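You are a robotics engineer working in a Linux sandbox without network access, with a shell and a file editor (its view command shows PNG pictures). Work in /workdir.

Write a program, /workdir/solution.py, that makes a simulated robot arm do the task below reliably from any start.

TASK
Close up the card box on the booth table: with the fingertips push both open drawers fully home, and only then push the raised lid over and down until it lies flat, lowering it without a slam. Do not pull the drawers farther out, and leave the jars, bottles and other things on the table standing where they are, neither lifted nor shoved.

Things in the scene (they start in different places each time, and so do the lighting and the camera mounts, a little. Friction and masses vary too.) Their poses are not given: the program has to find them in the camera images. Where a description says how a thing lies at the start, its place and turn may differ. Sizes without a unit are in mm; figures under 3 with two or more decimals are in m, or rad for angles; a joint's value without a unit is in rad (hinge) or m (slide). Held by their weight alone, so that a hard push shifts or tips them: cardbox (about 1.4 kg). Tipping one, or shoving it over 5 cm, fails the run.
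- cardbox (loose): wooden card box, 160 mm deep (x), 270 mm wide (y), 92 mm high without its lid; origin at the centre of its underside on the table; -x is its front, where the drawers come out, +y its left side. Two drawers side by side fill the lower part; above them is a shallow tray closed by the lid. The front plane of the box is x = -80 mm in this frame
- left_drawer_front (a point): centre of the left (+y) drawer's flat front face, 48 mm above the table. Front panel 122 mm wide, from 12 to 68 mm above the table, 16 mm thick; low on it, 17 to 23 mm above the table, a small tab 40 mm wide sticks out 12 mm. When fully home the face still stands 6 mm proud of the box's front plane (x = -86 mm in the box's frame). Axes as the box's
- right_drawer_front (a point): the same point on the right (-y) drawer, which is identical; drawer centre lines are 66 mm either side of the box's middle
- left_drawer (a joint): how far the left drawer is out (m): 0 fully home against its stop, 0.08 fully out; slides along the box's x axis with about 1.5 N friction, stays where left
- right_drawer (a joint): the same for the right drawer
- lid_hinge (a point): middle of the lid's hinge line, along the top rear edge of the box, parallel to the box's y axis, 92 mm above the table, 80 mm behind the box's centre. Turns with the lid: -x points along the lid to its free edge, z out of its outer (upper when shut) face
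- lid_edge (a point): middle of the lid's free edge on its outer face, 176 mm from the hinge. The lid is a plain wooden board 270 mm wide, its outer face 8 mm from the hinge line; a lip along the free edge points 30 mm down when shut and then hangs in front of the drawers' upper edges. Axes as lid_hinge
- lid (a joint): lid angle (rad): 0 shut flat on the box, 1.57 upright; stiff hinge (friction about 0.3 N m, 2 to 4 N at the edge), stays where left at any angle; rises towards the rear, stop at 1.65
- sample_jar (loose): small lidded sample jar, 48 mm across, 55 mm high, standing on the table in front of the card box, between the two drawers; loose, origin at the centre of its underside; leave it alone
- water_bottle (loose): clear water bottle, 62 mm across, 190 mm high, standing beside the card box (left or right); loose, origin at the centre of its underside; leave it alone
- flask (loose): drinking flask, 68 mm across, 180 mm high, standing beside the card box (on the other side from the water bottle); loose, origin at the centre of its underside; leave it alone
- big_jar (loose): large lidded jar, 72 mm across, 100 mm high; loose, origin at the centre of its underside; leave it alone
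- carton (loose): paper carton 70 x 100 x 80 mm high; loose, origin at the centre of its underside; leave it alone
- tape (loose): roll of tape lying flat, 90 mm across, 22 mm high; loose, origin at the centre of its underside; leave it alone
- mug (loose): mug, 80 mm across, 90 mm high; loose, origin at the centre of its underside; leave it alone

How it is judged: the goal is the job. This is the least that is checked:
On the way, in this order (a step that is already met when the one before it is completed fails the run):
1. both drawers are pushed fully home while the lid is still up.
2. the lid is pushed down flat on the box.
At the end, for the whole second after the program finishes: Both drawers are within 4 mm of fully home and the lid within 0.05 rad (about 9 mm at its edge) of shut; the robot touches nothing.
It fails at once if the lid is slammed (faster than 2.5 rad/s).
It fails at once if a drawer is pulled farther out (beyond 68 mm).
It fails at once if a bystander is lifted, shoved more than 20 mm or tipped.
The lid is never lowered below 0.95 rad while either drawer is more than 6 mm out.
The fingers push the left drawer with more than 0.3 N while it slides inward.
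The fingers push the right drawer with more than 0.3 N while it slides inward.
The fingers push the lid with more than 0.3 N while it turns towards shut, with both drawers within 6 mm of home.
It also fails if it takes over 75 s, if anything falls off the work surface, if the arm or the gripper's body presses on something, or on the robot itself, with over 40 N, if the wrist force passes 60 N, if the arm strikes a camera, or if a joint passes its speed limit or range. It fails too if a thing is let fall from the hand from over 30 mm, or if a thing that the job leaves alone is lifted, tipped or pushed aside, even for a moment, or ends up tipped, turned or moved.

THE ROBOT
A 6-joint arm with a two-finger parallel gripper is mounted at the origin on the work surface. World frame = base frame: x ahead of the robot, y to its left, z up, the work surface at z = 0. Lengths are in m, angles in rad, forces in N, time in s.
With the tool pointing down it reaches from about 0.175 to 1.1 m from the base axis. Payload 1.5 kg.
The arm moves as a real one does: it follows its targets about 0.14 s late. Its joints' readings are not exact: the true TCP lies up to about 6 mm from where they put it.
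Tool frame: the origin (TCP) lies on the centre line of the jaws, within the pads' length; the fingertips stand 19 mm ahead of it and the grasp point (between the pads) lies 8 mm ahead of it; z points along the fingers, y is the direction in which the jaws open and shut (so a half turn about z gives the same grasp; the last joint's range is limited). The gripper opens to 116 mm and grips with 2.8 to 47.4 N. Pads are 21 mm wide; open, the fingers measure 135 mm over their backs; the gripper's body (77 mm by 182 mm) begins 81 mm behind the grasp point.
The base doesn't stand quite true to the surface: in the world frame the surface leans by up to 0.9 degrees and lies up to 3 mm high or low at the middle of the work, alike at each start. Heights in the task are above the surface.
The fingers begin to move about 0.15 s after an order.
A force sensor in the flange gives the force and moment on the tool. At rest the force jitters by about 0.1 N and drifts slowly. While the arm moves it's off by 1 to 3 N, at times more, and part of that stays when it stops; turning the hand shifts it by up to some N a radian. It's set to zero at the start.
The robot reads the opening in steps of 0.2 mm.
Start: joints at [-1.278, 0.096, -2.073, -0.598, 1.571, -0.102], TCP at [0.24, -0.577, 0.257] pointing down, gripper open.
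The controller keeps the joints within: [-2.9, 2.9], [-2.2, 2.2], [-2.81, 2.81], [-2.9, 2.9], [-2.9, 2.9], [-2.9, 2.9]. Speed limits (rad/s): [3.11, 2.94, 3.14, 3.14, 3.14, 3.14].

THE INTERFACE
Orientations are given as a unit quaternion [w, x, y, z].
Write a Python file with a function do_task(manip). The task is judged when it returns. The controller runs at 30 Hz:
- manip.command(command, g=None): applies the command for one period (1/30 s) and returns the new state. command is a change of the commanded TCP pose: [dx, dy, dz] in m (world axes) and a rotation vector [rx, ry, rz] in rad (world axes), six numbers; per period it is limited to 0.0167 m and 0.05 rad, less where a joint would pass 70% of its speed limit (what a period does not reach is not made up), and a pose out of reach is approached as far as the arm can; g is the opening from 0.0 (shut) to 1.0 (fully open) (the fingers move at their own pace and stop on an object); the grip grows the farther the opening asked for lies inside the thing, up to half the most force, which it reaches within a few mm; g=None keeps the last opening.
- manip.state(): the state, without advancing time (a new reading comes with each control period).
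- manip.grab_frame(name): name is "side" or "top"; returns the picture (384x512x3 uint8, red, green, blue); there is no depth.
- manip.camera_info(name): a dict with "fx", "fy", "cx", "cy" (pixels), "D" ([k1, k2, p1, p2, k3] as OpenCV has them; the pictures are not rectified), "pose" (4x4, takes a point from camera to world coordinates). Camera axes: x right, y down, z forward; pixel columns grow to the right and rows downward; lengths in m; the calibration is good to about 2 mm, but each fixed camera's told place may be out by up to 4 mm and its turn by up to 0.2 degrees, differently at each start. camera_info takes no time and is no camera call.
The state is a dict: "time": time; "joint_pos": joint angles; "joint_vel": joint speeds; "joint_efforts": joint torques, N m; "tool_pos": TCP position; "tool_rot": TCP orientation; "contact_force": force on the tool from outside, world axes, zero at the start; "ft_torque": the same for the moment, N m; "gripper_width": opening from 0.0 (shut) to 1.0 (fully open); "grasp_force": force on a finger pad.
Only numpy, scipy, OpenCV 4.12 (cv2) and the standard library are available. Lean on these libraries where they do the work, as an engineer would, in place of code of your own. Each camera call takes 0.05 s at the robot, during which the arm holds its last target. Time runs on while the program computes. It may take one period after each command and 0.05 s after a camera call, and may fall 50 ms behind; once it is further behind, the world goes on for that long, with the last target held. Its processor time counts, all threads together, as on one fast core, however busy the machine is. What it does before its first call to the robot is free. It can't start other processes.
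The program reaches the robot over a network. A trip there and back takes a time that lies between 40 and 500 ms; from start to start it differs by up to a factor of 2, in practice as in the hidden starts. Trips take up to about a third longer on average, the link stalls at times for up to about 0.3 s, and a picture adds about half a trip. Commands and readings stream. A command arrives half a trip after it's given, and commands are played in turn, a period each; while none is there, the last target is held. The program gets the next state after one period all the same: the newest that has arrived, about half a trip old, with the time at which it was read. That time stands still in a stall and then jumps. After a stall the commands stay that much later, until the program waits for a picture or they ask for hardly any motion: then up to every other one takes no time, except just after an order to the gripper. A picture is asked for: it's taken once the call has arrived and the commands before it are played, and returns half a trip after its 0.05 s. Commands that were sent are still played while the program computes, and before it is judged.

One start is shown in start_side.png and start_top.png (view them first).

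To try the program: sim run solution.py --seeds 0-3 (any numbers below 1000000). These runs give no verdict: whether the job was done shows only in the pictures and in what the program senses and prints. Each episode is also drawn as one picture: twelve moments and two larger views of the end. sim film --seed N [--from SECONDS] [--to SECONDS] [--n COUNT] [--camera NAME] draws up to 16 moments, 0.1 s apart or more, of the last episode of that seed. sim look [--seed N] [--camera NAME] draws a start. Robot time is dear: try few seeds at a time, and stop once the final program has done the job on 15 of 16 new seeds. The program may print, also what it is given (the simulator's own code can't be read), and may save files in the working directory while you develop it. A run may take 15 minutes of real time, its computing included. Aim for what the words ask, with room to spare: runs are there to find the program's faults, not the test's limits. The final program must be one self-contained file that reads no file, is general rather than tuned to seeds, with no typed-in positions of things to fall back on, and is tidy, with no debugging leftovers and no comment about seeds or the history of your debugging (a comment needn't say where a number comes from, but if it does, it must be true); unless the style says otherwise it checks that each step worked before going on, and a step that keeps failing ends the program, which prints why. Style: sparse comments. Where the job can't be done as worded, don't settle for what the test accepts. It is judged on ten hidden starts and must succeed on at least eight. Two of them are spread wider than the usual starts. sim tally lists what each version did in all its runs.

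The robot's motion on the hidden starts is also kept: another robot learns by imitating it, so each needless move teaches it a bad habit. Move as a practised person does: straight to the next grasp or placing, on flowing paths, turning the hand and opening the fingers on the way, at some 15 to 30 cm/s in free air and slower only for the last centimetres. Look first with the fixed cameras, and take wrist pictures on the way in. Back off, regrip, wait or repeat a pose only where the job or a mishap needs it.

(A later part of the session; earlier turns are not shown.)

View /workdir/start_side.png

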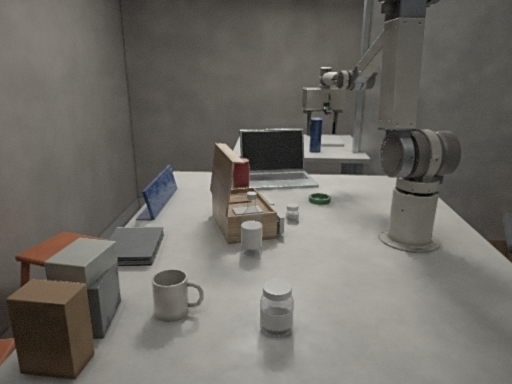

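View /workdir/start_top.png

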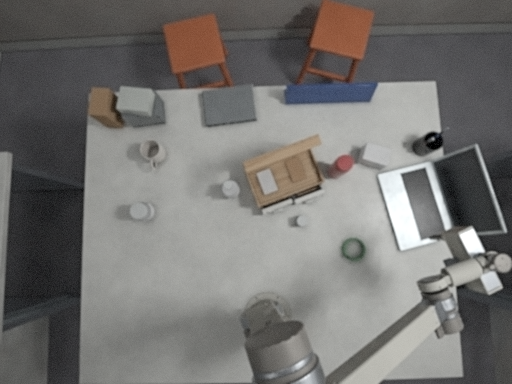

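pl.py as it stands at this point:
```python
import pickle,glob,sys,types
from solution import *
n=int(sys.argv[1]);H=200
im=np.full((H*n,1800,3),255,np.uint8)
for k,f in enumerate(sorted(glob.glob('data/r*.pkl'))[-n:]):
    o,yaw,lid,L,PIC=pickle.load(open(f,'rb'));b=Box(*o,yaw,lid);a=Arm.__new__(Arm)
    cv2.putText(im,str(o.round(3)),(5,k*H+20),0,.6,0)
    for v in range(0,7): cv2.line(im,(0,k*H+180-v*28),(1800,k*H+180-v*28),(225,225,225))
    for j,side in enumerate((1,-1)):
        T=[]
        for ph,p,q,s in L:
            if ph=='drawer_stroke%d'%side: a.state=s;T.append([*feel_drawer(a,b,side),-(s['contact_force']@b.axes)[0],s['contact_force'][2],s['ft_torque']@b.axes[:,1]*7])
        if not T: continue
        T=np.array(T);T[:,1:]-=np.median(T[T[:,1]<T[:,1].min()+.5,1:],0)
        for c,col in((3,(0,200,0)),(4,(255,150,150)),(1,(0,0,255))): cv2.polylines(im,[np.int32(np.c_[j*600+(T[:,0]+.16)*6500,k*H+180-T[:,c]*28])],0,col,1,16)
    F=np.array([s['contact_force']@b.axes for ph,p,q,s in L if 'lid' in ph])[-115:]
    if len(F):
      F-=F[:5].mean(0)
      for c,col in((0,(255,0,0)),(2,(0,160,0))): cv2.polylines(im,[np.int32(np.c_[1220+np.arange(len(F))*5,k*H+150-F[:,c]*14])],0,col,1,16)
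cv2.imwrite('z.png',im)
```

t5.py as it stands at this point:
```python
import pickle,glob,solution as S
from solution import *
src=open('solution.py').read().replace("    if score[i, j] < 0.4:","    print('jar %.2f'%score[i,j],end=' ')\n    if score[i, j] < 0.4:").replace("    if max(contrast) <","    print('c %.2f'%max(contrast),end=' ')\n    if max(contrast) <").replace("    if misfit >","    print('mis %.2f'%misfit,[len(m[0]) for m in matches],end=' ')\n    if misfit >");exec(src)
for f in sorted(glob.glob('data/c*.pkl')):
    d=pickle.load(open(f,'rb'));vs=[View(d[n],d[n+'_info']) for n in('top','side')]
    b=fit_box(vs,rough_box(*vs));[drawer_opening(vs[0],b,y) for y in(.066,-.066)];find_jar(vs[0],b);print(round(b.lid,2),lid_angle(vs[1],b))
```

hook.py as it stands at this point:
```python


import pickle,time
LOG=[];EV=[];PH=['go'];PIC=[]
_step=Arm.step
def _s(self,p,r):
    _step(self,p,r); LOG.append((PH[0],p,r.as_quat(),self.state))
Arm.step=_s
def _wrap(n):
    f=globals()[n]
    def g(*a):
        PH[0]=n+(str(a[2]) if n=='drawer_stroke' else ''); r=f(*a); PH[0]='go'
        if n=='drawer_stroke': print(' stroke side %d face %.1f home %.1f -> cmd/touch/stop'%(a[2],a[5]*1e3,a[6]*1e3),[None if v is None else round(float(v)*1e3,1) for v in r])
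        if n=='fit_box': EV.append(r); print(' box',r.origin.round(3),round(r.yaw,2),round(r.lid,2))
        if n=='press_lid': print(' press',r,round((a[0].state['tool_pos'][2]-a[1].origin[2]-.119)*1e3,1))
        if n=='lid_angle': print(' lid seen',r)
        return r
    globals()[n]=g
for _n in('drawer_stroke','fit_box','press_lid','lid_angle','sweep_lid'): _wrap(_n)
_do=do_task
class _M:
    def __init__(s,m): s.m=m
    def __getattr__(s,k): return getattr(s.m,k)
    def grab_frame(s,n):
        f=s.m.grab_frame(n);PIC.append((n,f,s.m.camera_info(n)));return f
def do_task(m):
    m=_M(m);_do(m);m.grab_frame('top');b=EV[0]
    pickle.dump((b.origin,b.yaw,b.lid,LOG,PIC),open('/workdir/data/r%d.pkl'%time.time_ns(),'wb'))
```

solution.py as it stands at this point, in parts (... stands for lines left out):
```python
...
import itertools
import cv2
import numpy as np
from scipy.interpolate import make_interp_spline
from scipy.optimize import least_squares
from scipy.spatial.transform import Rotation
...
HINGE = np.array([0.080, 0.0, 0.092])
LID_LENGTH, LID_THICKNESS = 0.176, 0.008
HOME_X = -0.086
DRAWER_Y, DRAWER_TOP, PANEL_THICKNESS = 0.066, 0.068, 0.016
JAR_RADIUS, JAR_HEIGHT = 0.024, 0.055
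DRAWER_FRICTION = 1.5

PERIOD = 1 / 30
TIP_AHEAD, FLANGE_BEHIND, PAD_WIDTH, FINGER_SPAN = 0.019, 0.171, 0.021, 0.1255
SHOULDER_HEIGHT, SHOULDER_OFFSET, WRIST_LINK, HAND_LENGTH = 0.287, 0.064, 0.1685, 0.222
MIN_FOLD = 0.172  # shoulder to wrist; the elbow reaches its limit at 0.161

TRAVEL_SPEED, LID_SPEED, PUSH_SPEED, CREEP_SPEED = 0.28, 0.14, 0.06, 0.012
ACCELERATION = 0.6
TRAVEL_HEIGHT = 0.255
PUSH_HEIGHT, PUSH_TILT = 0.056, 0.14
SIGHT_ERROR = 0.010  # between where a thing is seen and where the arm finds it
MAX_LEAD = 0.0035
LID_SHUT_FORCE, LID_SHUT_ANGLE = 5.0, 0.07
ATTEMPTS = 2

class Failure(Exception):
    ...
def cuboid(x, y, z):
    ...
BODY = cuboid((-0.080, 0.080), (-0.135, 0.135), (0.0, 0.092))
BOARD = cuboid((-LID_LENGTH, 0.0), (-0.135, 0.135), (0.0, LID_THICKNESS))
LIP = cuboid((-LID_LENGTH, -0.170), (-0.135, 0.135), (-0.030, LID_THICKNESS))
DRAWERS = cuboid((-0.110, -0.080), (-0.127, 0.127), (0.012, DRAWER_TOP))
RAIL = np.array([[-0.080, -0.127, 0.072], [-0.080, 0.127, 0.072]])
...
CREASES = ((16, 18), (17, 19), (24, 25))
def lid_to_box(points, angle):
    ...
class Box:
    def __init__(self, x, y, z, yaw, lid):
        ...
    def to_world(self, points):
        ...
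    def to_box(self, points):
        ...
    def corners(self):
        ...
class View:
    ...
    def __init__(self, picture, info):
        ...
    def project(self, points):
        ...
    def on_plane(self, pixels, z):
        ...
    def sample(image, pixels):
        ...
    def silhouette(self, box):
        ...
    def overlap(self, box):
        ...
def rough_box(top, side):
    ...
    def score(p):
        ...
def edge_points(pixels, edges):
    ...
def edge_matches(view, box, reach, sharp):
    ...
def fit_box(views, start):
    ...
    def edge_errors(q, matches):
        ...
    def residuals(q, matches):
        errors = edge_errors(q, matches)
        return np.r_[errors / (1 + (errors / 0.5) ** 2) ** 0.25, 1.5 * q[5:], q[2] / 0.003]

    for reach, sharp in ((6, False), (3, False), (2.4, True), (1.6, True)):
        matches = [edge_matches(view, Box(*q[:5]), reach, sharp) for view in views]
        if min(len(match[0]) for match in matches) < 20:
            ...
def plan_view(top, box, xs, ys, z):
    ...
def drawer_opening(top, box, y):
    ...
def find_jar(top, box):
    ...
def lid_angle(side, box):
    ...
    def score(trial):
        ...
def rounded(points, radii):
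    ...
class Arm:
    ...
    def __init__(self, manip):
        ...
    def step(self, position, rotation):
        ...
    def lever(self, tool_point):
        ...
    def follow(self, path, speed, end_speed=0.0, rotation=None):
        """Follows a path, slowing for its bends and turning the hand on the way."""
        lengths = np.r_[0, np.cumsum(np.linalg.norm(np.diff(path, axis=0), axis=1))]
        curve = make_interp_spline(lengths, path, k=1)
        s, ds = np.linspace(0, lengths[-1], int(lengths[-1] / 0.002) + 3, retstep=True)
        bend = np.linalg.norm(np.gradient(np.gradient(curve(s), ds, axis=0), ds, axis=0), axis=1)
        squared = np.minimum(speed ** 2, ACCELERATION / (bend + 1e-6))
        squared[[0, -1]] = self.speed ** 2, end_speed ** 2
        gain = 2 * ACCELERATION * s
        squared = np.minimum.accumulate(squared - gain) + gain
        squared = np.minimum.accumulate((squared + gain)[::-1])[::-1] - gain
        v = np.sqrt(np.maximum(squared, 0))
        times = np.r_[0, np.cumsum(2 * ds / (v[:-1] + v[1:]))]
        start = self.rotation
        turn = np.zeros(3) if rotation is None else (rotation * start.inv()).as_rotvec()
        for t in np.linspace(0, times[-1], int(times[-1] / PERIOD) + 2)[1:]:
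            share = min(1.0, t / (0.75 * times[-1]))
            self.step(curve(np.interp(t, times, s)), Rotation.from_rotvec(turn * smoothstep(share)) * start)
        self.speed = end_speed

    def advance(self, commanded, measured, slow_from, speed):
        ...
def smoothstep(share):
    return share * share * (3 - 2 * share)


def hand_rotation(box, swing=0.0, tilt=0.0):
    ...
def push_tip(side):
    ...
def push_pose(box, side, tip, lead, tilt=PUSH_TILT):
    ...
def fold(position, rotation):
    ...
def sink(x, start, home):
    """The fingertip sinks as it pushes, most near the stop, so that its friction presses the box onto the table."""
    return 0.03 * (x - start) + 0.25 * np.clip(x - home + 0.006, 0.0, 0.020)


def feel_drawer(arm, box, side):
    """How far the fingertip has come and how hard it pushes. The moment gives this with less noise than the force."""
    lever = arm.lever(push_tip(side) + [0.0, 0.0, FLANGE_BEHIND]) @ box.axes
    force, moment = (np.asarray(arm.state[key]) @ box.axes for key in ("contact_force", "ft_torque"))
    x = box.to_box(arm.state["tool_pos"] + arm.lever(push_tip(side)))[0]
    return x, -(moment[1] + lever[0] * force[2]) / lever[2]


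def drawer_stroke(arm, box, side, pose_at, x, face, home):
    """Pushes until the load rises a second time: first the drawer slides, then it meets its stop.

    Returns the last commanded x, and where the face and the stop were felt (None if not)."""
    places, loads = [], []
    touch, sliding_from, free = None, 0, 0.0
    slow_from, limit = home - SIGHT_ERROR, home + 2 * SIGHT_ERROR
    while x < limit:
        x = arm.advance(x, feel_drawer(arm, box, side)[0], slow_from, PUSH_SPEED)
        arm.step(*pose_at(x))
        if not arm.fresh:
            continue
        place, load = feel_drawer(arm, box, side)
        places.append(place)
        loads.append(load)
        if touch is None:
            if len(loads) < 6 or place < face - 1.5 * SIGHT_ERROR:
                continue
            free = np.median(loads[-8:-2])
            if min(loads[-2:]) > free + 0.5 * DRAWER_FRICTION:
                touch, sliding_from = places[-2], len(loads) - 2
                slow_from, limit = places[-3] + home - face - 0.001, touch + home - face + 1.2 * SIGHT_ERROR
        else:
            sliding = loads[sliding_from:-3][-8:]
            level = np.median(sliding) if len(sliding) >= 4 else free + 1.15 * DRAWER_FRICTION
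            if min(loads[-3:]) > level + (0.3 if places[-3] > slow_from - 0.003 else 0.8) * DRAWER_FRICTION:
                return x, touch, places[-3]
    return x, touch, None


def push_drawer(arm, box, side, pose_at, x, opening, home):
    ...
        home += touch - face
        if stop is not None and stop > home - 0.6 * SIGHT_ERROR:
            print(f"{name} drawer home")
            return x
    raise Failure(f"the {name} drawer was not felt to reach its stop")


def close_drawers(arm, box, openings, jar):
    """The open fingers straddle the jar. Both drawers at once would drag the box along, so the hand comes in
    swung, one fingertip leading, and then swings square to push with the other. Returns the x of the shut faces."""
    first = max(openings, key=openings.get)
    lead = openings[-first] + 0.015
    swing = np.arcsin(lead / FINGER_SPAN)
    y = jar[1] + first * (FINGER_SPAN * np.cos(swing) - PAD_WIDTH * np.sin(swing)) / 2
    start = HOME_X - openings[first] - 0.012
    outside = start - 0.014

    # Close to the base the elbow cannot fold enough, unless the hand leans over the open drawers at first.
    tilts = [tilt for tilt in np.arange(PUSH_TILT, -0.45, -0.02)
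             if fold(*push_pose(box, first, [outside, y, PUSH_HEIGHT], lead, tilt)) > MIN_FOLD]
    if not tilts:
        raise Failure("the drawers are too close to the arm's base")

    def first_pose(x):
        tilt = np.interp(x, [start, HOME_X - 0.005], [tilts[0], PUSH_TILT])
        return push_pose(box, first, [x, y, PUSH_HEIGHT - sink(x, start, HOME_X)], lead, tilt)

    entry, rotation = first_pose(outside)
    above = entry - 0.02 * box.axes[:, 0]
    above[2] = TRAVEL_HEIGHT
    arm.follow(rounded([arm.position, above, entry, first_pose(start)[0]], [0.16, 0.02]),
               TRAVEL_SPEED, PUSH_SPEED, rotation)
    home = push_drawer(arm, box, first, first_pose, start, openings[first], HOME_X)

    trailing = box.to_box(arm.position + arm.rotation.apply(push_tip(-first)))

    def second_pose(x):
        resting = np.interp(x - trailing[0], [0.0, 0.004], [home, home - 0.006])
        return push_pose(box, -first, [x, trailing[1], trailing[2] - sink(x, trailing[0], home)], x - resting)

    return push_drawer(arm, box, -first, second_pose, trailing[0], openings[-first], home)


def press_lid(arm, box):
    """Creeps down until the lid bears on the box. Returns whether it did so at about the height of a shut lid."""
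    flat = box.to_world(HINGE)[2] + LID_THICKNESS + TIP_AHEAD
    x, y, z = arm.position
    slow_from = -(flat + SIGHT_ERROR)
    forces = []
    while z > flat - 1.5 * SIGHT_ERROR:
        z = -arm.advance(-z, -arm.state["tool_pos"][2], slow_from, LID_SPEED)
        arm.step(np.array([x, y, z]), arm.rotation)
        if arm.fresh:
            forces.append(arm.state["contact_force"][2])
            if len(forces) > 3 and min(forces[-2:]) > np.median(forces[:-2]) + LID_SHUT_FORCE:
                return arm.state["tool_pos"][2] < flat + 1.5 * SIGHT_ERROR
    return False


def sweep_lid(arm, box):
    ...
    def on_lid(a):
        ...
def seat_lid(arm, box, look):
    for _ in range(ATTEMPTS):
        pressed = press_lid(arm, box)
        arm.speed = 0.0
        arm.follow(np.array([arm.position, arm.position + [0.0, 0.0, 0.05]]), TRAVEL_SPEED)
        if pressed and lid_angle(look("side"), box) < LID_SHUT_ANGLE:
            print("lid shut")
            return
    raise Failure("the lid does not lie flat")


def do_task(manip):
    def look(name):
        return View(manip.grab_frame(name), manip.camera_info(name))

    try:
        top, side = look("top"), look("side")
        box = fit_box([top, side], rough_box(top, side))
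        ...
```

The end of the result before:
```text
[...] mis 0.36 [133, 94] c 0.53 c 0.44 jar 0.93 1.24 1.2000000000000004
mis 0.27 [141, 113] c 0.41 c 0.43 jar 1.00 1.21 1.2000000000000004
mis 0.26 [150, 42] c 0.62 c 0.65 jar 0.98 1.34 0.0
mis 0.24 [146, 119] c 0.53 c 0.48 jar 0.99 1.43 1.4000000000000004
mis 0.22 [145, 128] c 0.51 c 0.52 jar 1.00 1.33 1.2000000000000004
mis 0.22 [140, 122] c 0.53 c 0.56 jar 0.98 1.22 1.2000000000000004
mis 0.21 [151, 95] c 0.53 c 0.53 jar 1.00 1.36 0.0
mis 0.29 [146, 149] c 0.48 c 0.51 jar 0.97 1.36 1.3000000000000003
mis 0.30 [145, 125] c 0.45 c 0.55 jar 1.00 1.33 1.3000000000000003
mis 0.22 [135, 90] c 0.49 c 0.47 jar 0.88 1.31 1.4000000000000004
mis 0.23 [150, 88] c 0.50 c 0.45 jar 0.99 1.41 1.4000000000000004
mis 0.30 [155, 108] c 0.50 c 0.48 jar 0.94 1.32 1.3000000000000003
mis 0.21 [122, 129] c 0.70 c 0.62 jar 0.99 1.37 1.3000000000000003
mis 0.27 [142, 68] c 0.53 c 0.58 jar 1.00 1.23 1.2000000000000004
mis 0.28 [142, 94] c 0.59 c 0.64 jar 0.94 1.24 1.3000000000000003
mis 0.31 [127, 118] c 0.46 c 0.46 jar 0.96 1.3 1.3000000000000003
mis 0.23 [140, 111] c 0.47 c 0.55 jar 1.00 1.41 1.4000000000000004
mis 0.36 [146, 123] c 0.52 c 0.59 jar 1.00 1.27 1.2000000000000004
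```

```bash
cd /workdir; cat > t6.py <<'E'
import pickle,glob
from solution import *
T=[]
for k in(8,12,19):
    d=pickle.load(open(sorted(glob.glob('data/c*.pkl'))[k],'rb'));vs=[View(d[n],d[n+'_info']) for n in('top','side')]
    b=fit_box(vs,rough_box(*vs))
    for v,n in zip(vs,('top','side')):
        c=v.project(b.to_world([0,0,.12])).astype(int)-65
        im=cv2.resize(d[n][c[1]:c[1]+130,c[0]:c[0]+130,::-1],None,fx=4,fy=4,interpolation=cv2.INTER_CUBIC)
        for p in v.project(b.corners()[:24]).reshape(3,8,2): cv2.polylines(im,[cv2.convexHull(np.int32(((p-c+.5)*4-.5)*16))],1,(0,255,0),1,16,4)
        for u in edge_matches(v,b,1.6,True)[2]: cv2.circle(im,tuple(np.int32(((u-c+.5)*4-.5)*16)),20,(0,0,255),-1,16,4)
        T.append(im)
    T.append(cv2.cvtColor(cv2.resize(v.wood[c[1]:c[1]+130,c[0]:c[0]+130]*255,None,fx=4,fy=4,interpolation=0),cv2.COLOR_GRAY2BGR))
cv2.imwrite('z.png',cv2.vconcat([cv2.hconcat(T[i:i+3]) for i in (0,3,6)]))
E
python t6.py
```

View /workdir/z.png

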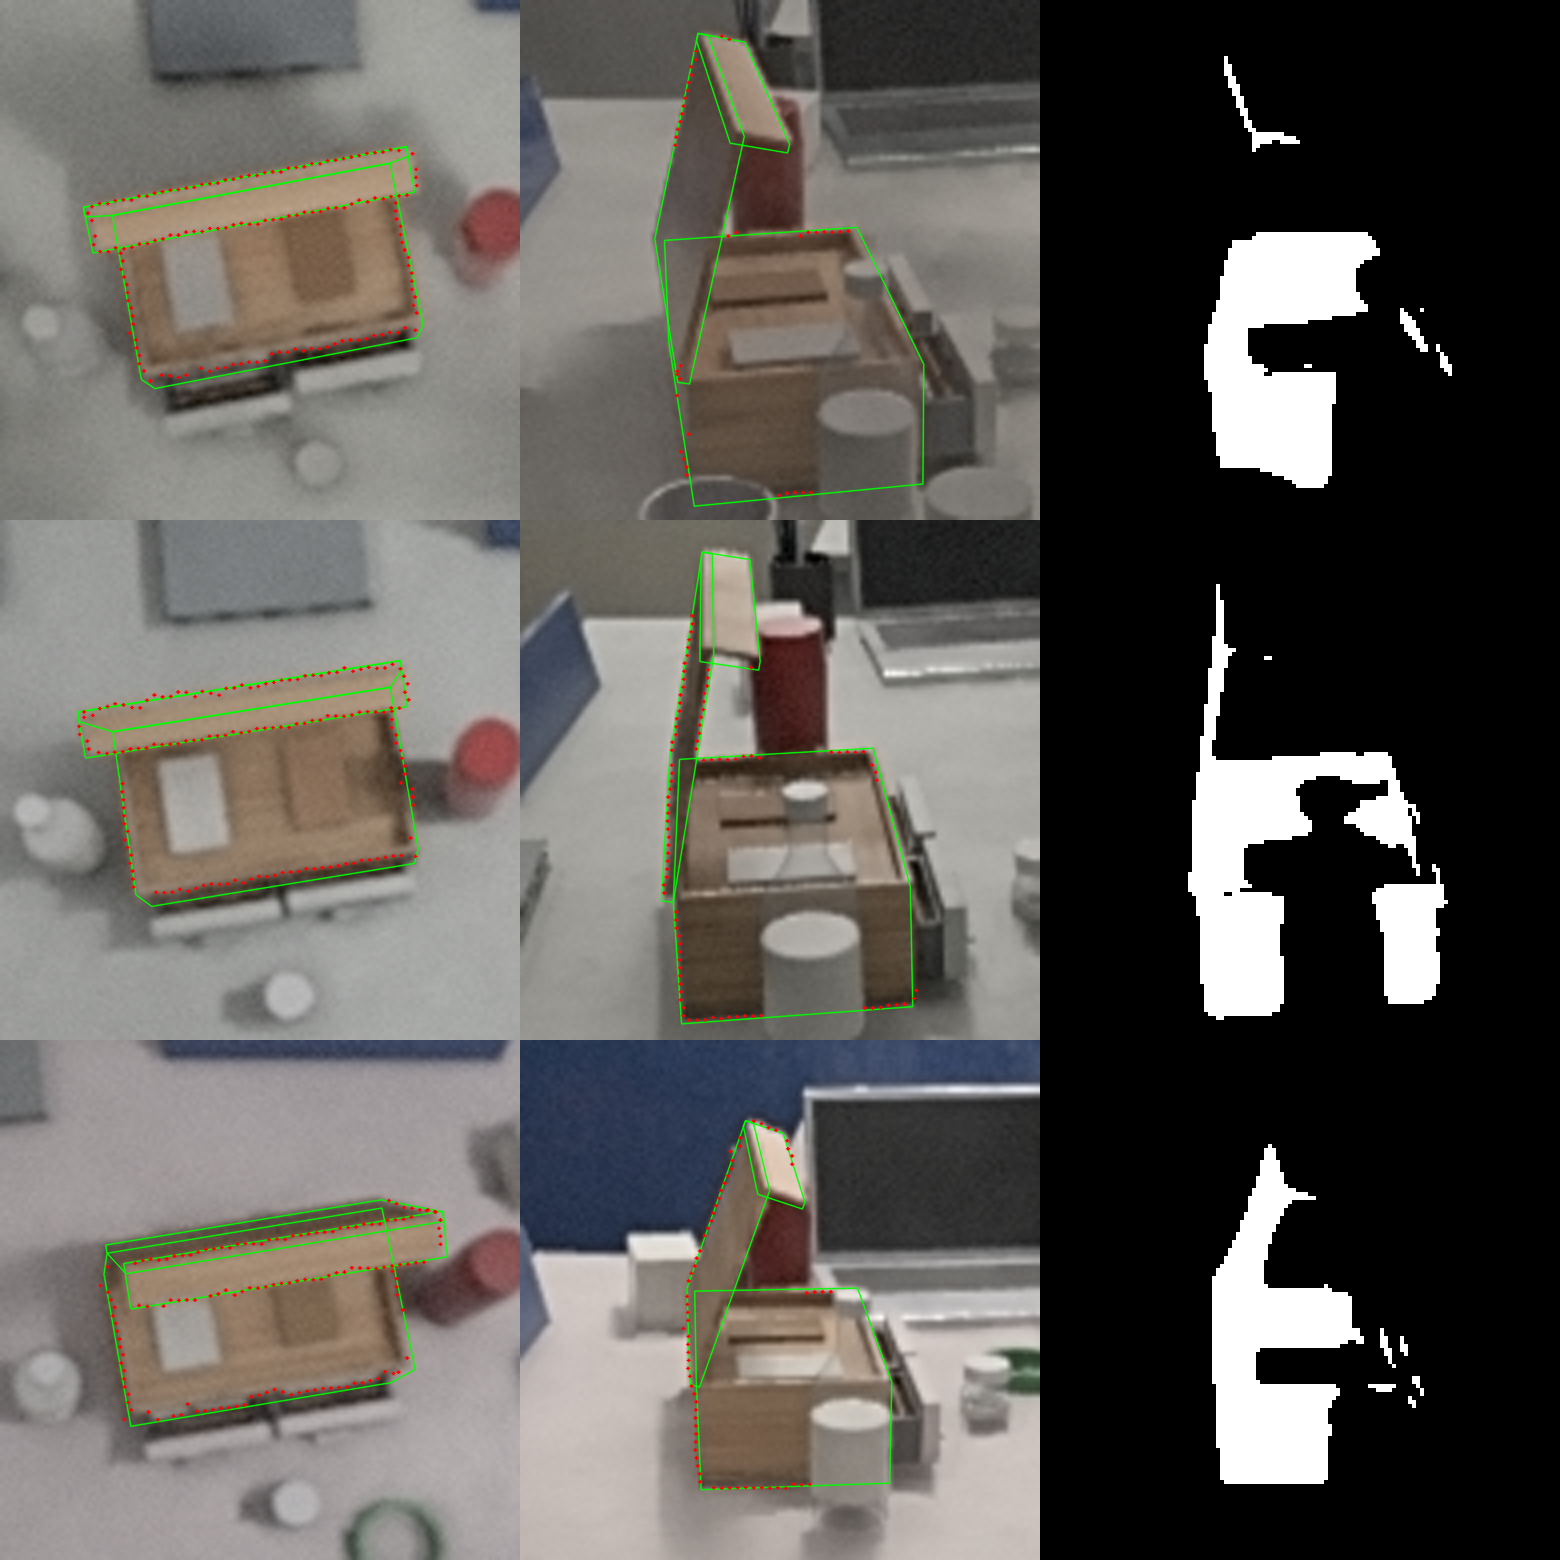

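```bash
cd /workdir; python - <<'E'
s=open('solution.py').read()
def rep(a,b):
    global s
    assert s.count(a)==1,a
    s=s.replace(a,b)
rep("if min(len(match[0]) for match in matches) < 20:","if sum(len(match[0]) for match in matches) < 60:")
rep("ACCELERATION = 0.6\n","ACCELERATION, TURN_SPEED = 0.6, 1.3\n")
rep('''        for t in np.linspace(0, times[-1], int(times[-1] / PERIOD) + 2)[1:]:
            share = min(1.0, t / (0.75 * times[-1]))
            self.step(curve(np.interp(t, times, s)), Rotation.from_rotvec(turn * smoothstep(share)) * start)
''','''        turn_time = max(0.75 * times[-1], 1.5 * np.linalg.norm(turn) / TURN_SPEED)
        times *= max(1.0, turn_time / (0.9 * times[-1]))
        for t in np.linspace(0, times[-1], int(times[-1] / PERIOD) + 2)[1:]:
            turned = smoothstep(min(1.0, t / turn_time))
            self.step(curve(np.interp(t, times, s)), Rotation.from_rotvec(turn * turned) * start)
''')
rep("[0.0, 0.004], [home","[0.0, 0.007], [home")
open('solution.py','w').write(s)
E
python mock.py | awk '{print}' | head; cat solution.py hook.py > exp.py; sim run exp.py --seeds 5-10; python pl.py 6
```

View /workdir/z.png

```text
0.49 -0.2 -0.7 0.06 q3 -2.783 v [0.63 1.19 0.57 1.4 ] [0.28 1.03] 10.0 [-4.19 -4.07] 0.048
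0.49 -0.2 -0.7 0.012 q3 -2.787 v [0.68 1.44 0.58 1.54] [0.28 0.9 ] 8.9 [-4.08 -4.11] 0.05
0.49 -0.2 0.7 0.06 q3 -2.561 v [0.52 0.8  0.48 0.97] [0.28 1.28] 9.0 [-4.19 -4.07] 0.048
0.49 -0.2 0.7 0.012 q3 -2.5 v [0.53 0.71 0.36 0.9 ] [0.28 1.29] 8.8 [-4.08 -4.11] 0.05
0.49 0 0 0.06 q3 -2.821 v [0.7  1.03 0.57 1.45] [0.28 1.03] 10.2 [-4.19 -4.07] 0.048
0.49 0 0 0.012 q3 -2.79 v [0.8  1.2  0.58 1.46] [0.28 0.91] 9.1 [-4.08 -4.11] 0.05
0.49 0 0.7 0.012 q3 -2.739 v [0.54 1.15 0.48 1.31] [0.28 1.29] 8.8 [-4.08 -4.11] 0.05
0.49 0.17 0 0.012 q3 -2.785 v [1.03 1.45 0.57 1.55] [0.28 0.9 ] 9.7 [-4.08 -4.11] 0.05
0.49 0.17 0.7 0.06 q3 -2.78 v [0.81 1.19 0.55 1.38] [0.28 1.03] 10.3 [-4.19 -4.07] 0.048
0.49 0.17 0.7 0.012 q3 -2.784 v [0.81 1.4  0.56 1.55] [0.28 1.28] 9.3 [-4.08 -4.11] 0.05
seed 5: ran (14.53 s, 0.07 s of it while the program computed)
  peaks (forces smoothed over 0.04 s; joint_speed as a share of its limit): {'wrist_N': 19.04, 'joint_speed': 0.46}
  printed:
     box [ 0.534 -0.05  -0.001] -0.01 1.31
     stroke side -1 face -116.0 home -86.0 -> cmd/touch/stop [-78.7, -115.6, -82.5]
    right drawer home
     stroke side 1 face -96.7 home -78.7 -> cmd/touch/stop [-76.9, -102.4, -80.7]
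    left drawer home
     press True 7.5
     lid seen 0.0
    lid shut
seed 6: ran (15.22 s, 0.08 s of it while the program computed)
  peaks (forces smoothed over 0.04 s; joint_speed as a share of its limit): {'wrist_N': 20.8, 'joint_speed': 0.39}
  printed:
     box [0.598 0.063 0.002] 0.51 1.24
     stroke side 1 face -135.0 home -86.0 -> cmd/touch/stop [-76.9, -134.6, -80.7]
    left drawer home
     stroke side -1 face -120.9 home -76.9 -> cmd/touch/stop [-73.7, -127.0, -77.4]
    right drawer home
     press True 5.3
     lid seen 0.0
    lid shut
seed 7: ran (14.56 s, 0.08 s of it while the program computed)
  peaks (forces smoothed over 0.04 s; joint_speed as a share of its limit): {'wrist_N': 21.49, 'joint_speed': 0.41}
  printed:
     box [0.602 0.095 0.002] 0.14 1.21
     stroke side -1 face -134.0 home -86.0 -> cmd/touch/stop [-80.3, -133.2, -84.1]
    right drawer home
     stroke side 1 face -108.3 home -80.3 -> cmd/touch/stop [-77.8, -110.9, -81.6]
    left drawer home
     press True 6.2
     lid seen 0.0
    lid shut
seed 8: ran (17.23 s, 0.08 s of it while the program computed)
  peaks (forces smoothed over 0.04 s; joint_speed as a share of its limit): {'wrist_N': 22.24, 'joint_speed': 0.46}
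  printed:
     box [0.565 0.1   0.002] 0.22 1.34
     stroke side 1 face -130.0 home -86.0 -> cmd/touch/stop [-76.1, -128.7, -79.8]
    left drawer home
     stroke side -1 face -103.1 home -76.1 -> cmd/touch/stop [-72.6, -110.2, -76.2]
    right drawer home
     press True 5.3
     lid seen 0.0
    lid shut
seed 9: ran (14.52 s, 0.1 s of it while the program computed)
  peaks (forces smoothed over 0.04 s; joint_speed as a share of its limit): {'wrist_N': 17.97, 'joint_speed': 0.38}
  printed:
     box [ 0.634  0.014 -0.004] -0.06 1.43
     stroke side -1 face -135.0 home -86.0 -> cmd/touch/stop [-83.5, -139.0, -87.4]
    right drawer home
     stroke side 1 face -124.5 home -83.5 -> cmd/touch/stop [-80.1, -129.1, -84.0]
    left drawer home
     press True 10.9
     lid seen 0.0
    lid shut
seed 10: ran (13.32 s, 0.08 s of it while the program computed)
  peaks (forces smoothed over 0.04 s; joint_speed as a share of its limit): {'wrist_N': 13.76, 'joint_speed': 0.35}
  printed:
     box [ 0.627 -0.045 -0.002] -0.18 1.33
     stroke side -1 face -118.0 home -86.0 -> cmd/touch/stop [-78.8, -117.6, -82.4]
    right drawer home
     stroke side 1 face -100.8 home -78.8 -> cmd/touch/stop [-77.1, -105.4, -80.7]
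    left drawer home
     press True 9.0
     lid seen 0.0
    lid shut
seed 5 drawn, picture: /workdir/pics/film_39_5.png
seed 6 drawn, picture: /workdir/pics/film_39_6.png
seed 7 drawn, picture: /workdir/pics/film_39_7.png
seed 8 drawn, picture: /workdir/pics/film_39_8.png
seed 9 drawn, picture: /workdir/pics/film_39_9.png
seed 10 drawn, picture: /workdir/pics/film_39_10.png
6 run
```

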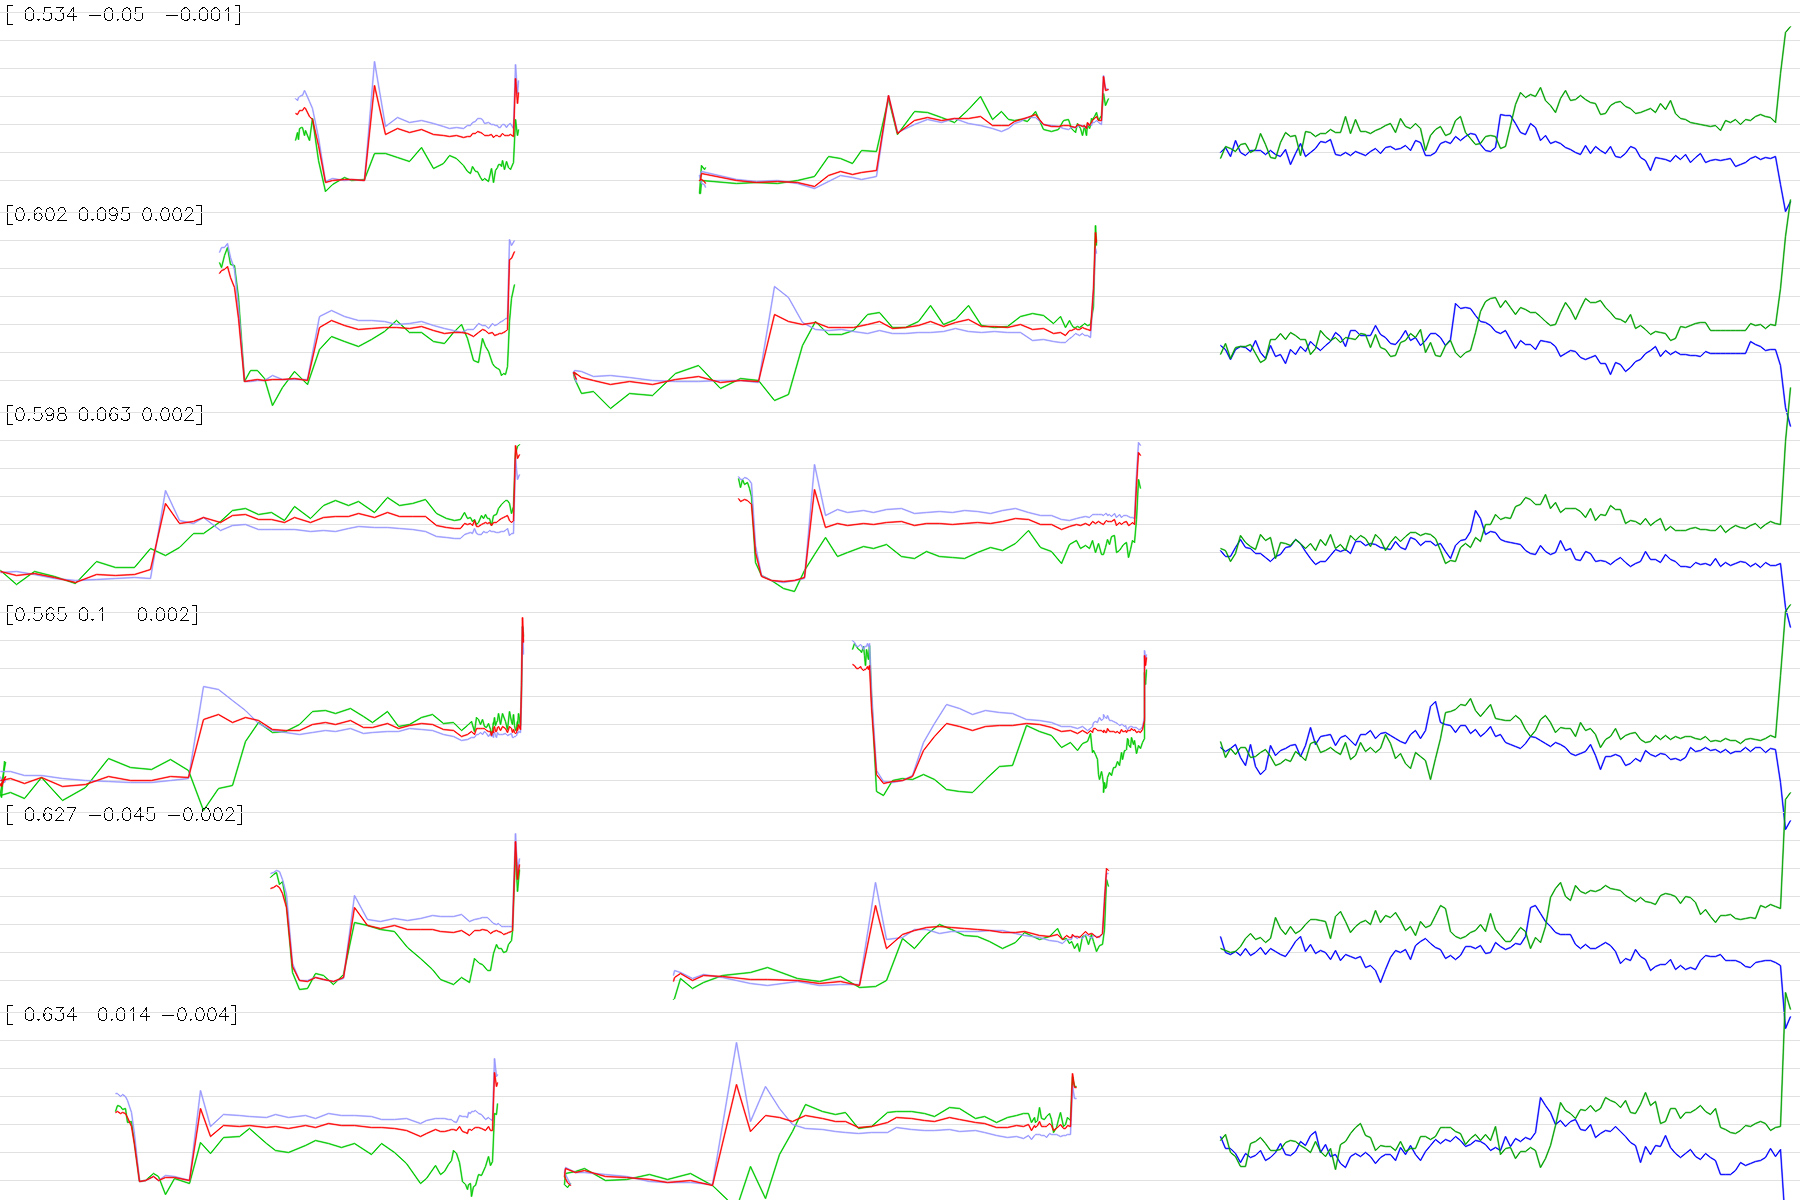

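```bash
cd /workdir; python - <<'E'
s=open('solution.py').read()
def rep(a,b):
    global s
    assert s.count(a)==1,a
    s=s.replace(a,b)
rep("openings[-first] + 0.015","openings[-first] + 0.019")
rep("face + 1.2 * SIGHT_ERROR","face + 1.5 * SIGHT_ERROR")
rep("def press_lid(arm, box):","def press_lid(arm):")
rep("press_lid(arm, box)","press_lid(arm)")
rep("flat = box.to_world(HINGE)[2] +","flat = HINGE[2] +")
a=s.index("        box = fit_box([top, side]")
s=s[:a]+'''        seen = fit_box([top, side], rough_box(top, side))
        openings = {sign: drawer_opening(top, seen, sign * DRAWER_Y) for sign in (1, -1)}
        jar = find_jar(top, seen)

        arm = Arm(manip)
        box = Box(*seen.origin[:2], 0.0, seen.yaw, seen.lid)
        faces = close_drawers(arm, box, openings, jar)
        sweep_lid(arm, Box(*box.to_world([faces - HOME_X, 0.0, 0.0]), box.yaw, box.lid))
        seat_lid(arm, seen, look)
    except Failure as failure:
        print(f"Stopped: {failure}.")
'''
open('solution.py','w').write(s)
h=open('hook.py').read().replace("-a[1].origin[2]","");open('hook.py','w').write(h)
open('exp_lean.py','w').write(s.replace("MIN_FOLD = 0.172","MIN_FOLD = 0.262")+h.replace("_do=do_task","_do=do_task\n_pp=push_pose"))
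open('exp_miss.py','w').write(s.replace("if min(loads[-3:]) > level","if (side < 0 or home - face < 0.01) and min(loads[-3:]) > level")+h)
E
sim run exp_lean.py --seeds 8-8; sim run exp_miss.py --seeds 3-3; python pl.py 2; sim film --seed 8 --from 4 --to 10 --n 12
```

View /workdir/z.png

```text
seed 8: ran (16.38 s, 0.08 s of it while the program computed)
  peaks (forces smoothed over 0.04 s; joint_speed as a share of its limit): {'wrist_N': 18.77, 'joint_speed': 0.34}
  printed:
     box [0.565 0.1   0.002] 0.22 1.34
     stroke side 1 face -130.0 home -86.0 -> cmd/touch/stop [-85.2, -131.8, -90.1]
    left drawer home
     stroke side -1 face -112.2 home -85.2 -> cmd/touch/stop [-74.8, -112.3, -78.5]
    right drawer home
     press True 7.7
     lid seen 0.0
    lid shut
seed 8 drawn, picture: /workdir/pics/film_40_8.png
1 run
seed 3: ran (11.04 s, 0.09 s of it while the program computed)
  peaks (forces smoothed over 0.04 s; joint_speed as a share of its limit): {'wrist_N': 4.05, 'joint_speed': 0.41}
  printed:
     box [0.599 0.112 0.003] 0.3 1.39
     stroke side 1 face -133.0 home -86.0 -> cmd/touch/stop [-69.9, -132.0, None]
     stroke side 1 face -69.9 home -69.9 -> cmd/touch/stop [-55.5, -70.8, None]
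    Stopped: the left drawer was not felt to reach its stop.
seed 3 drawn, picture: /workdir/pics/film_41_3.png
1 run
picture: /workdir/pics/part_1_8.png
```

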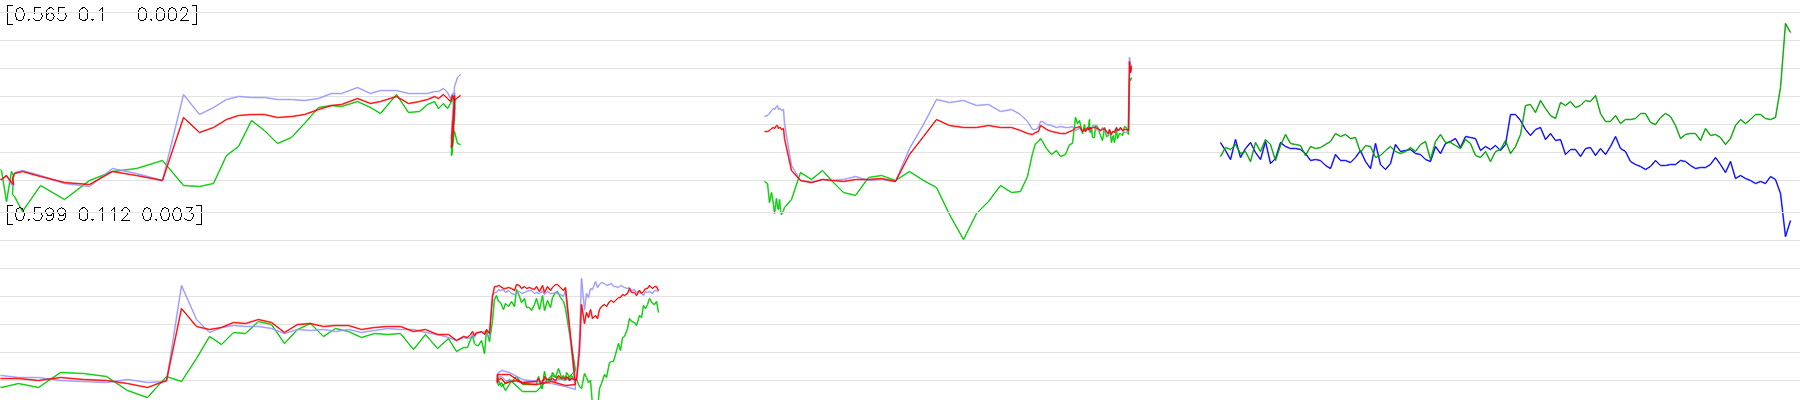

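```bash
cd /workdir; python - <<'E'
s=open('solution.py').read()
def rep(a,b):
    global s
    assert s.count(a)==1,a
    s=s.replace(a,b)
a=s.index("def drawer_stroke");b=s.index("def close_drawers")
s=s[:a]+'''def drawer_stroke(arm, box, side, pose_at, x, face, home, recheck):
    """Pushes until the load rises a second time: first the drawer slides, then it meets its stop.

    A recheck starts near the stop, so it compares the load with the drawer's nominal friction instead.
    Returns the last commanded x, and where the face and the stop were felt (None if not)."""
    places, loads, sliding = [], [], []
    touch, free = None, 0.0
    slow_from, limit = home - SIGHT_ERROR, home + 2 * SIGHT_ERROR
    while x < limit:
        x = arm.advance(x, feel_drawer(arm, box, side)[0], slow_from, PUSH_SPEED)
        arm.step(*pose_at(x))
        if not arm.fresh:
            continue
        place, load = feel_drawer(arm, box, side)
        places.append(place)
        loads.append(load)
        if touch is None:
            if len(loads) < 6 or place < face - 1.5 * SIGHT_ERROR:
                continue
            free = np.median(loads[-8:-2])
            if min(loads[-2:]) > free + 0.5 * DRAWER_FRICTION:
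                touch = places[-3]
                slow_from, limit = touch + home - face, places[-2] + home - face + 1.5 * SIGHT_ERROR
            continue
        # The load sags whenever the fingertip pauses, so only readings taken on the move count as sliding.
        if places[-4] > max(touch, *places[:-4]) + 0.0002:
            sliding.append(loads[-4])
        level = free + 1.3 * DRAWER_FRICTION if recheck or len(sliding) < 4 else np.median(sliding[-8:])
        rise = (0.3 if places[-3] > slow_from - 0.002 else 0.8) * DRAWER_FRICTION
        if min(loads[-3:]) > level + rise:
            return x, touch, places[-3]
    return x, touch, None


def push_drawer(arm, box, side, pose_at, x, opening, home):
    """Pushes one drawer home. Returns the fingertip's commanded x, which is where the face now stands."""
    name = "left" if side > 0 else "right"
    face = home - opening
    for attempt in range(ATTEMPTS):
        if attempt:
            face, home = x, max(home, x)
            x = face - SIGHT_ERROR
            position, rotation = pose_at(x)
            arm.follow(np.array([arm.position, position]), PUSH_SPEED, rotation=rotation)
        x, touch, stop = drawer_stroke(arm, box, side, pose_at, x, face, home, recheck=attempt > 0)
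        arm.speed = 0.0
        if touch is None:
            raise Failure(f"the {name} drawer's front is not where it was seen")
        home += touch - face
        if stop is not None and stop >= home:
            print(f"{name} drawer home")
            return x
    raise Failure(f"the {name} drawer was not felt to reach its stop")


'''+s[b:]
rep("0.0, 0.020)","0.0, 0.028)")
rep("tilt = np.interp(x, [start, HOME_X - 0.005], [tilts[0], PUSH_TILT])","tilt = tilts[0] + (PUSH_TILT - tilts[0]) * smoothstep((x - start) / (HOME_X - start))")
rep("    return share * share","    share = np.clip(share, 0.0, 1.0)\n    return share * share")
rep("smoothstep(min(1.0, t / turn_time))","smoothstep(t / turn_time)")
open('solution.py','w').write(s)
h=open('hook.py').read().replace("def g(*a):","def g(*a,**k):").replace("r=f(*a)","r=f(*a,**k)");open('hook.py','w').write(h)
open('exp_lean.py','w').write(s.replace("MIN_FOLD = 0.172","MIN_FOLD = 0.262")+h)
open('exp_miss.py','w').write(s.replace("if min(loads[-3:]) > level","if recheck and min(loads[-3:]) > level")+h)
E
sim run exp_lean.py --seeds 8-8; sim run exp_miss.py --seeds 3-3; python pl.py 2; sim film --seed 8 --from 4 --to 10 --n 12
```

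View /workdir/z.png

View /workdir/pics/part_2_8.png

```text
seed 8: ran (16.88 s, 0.08 s of it while the program computed)
  peaks (forces smoothed over 0.04 s; joint_speed as a share of its limit): {'wrist_N': 18.72, 'joint_speed': 0.34}
  printed:
     box [0.565 0.1   0.002] 0.22 1.34
     stroke side 1 face -130.0 home -86.0 -> cmd/touch/stop [-76.0, -135.4, -79.7]
    left drawer home
     stroke side -1 face -103.0 home -76.0 -> cmd/touch/stop [-72.0, -109.8, -75.6]
    right drawer home
     press True 7.7
     lid seen 0.0
    lid shut
seed 8 drawn, picture: /workdir/pics/film_42_8.png
1 run
seed 3: ran (19.67 s, 0.09 s of it while the program computed)
  peaks (forces smoothed over 0.04 s; joint_speed as a share of its limit): {'wrist_N': 14.4, 'joint_speed': 0.41}
  printed:
     box [0.599 0.112 0.003] 0.3 1.39
     stroke side 1 face -133.0 home -86.0 -> cmd/touch/stop [-69.9, -134.4, None]
     stroke side 1 face -69.9 home -69.9 -> cmd/touch/stop [-66.9, -70.8, -70.5]
    left drawer home
     stroke side -1 face -100.9 home -66.9 -> cmd/touch/stop [-54.1, -105.4, None]
     stroke side -1 face -54.1 home -54.1 -> cmd/touch/stop [-51.1, -55.2, -54.8]
    right drawer home
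     press True 8.2
     lid seen 0.0
    lid shut
seed 3 drawn, picture: /workdir/pics/film_43_3.png
1 run
picture: /workdir/pics/part_2_8.png
```

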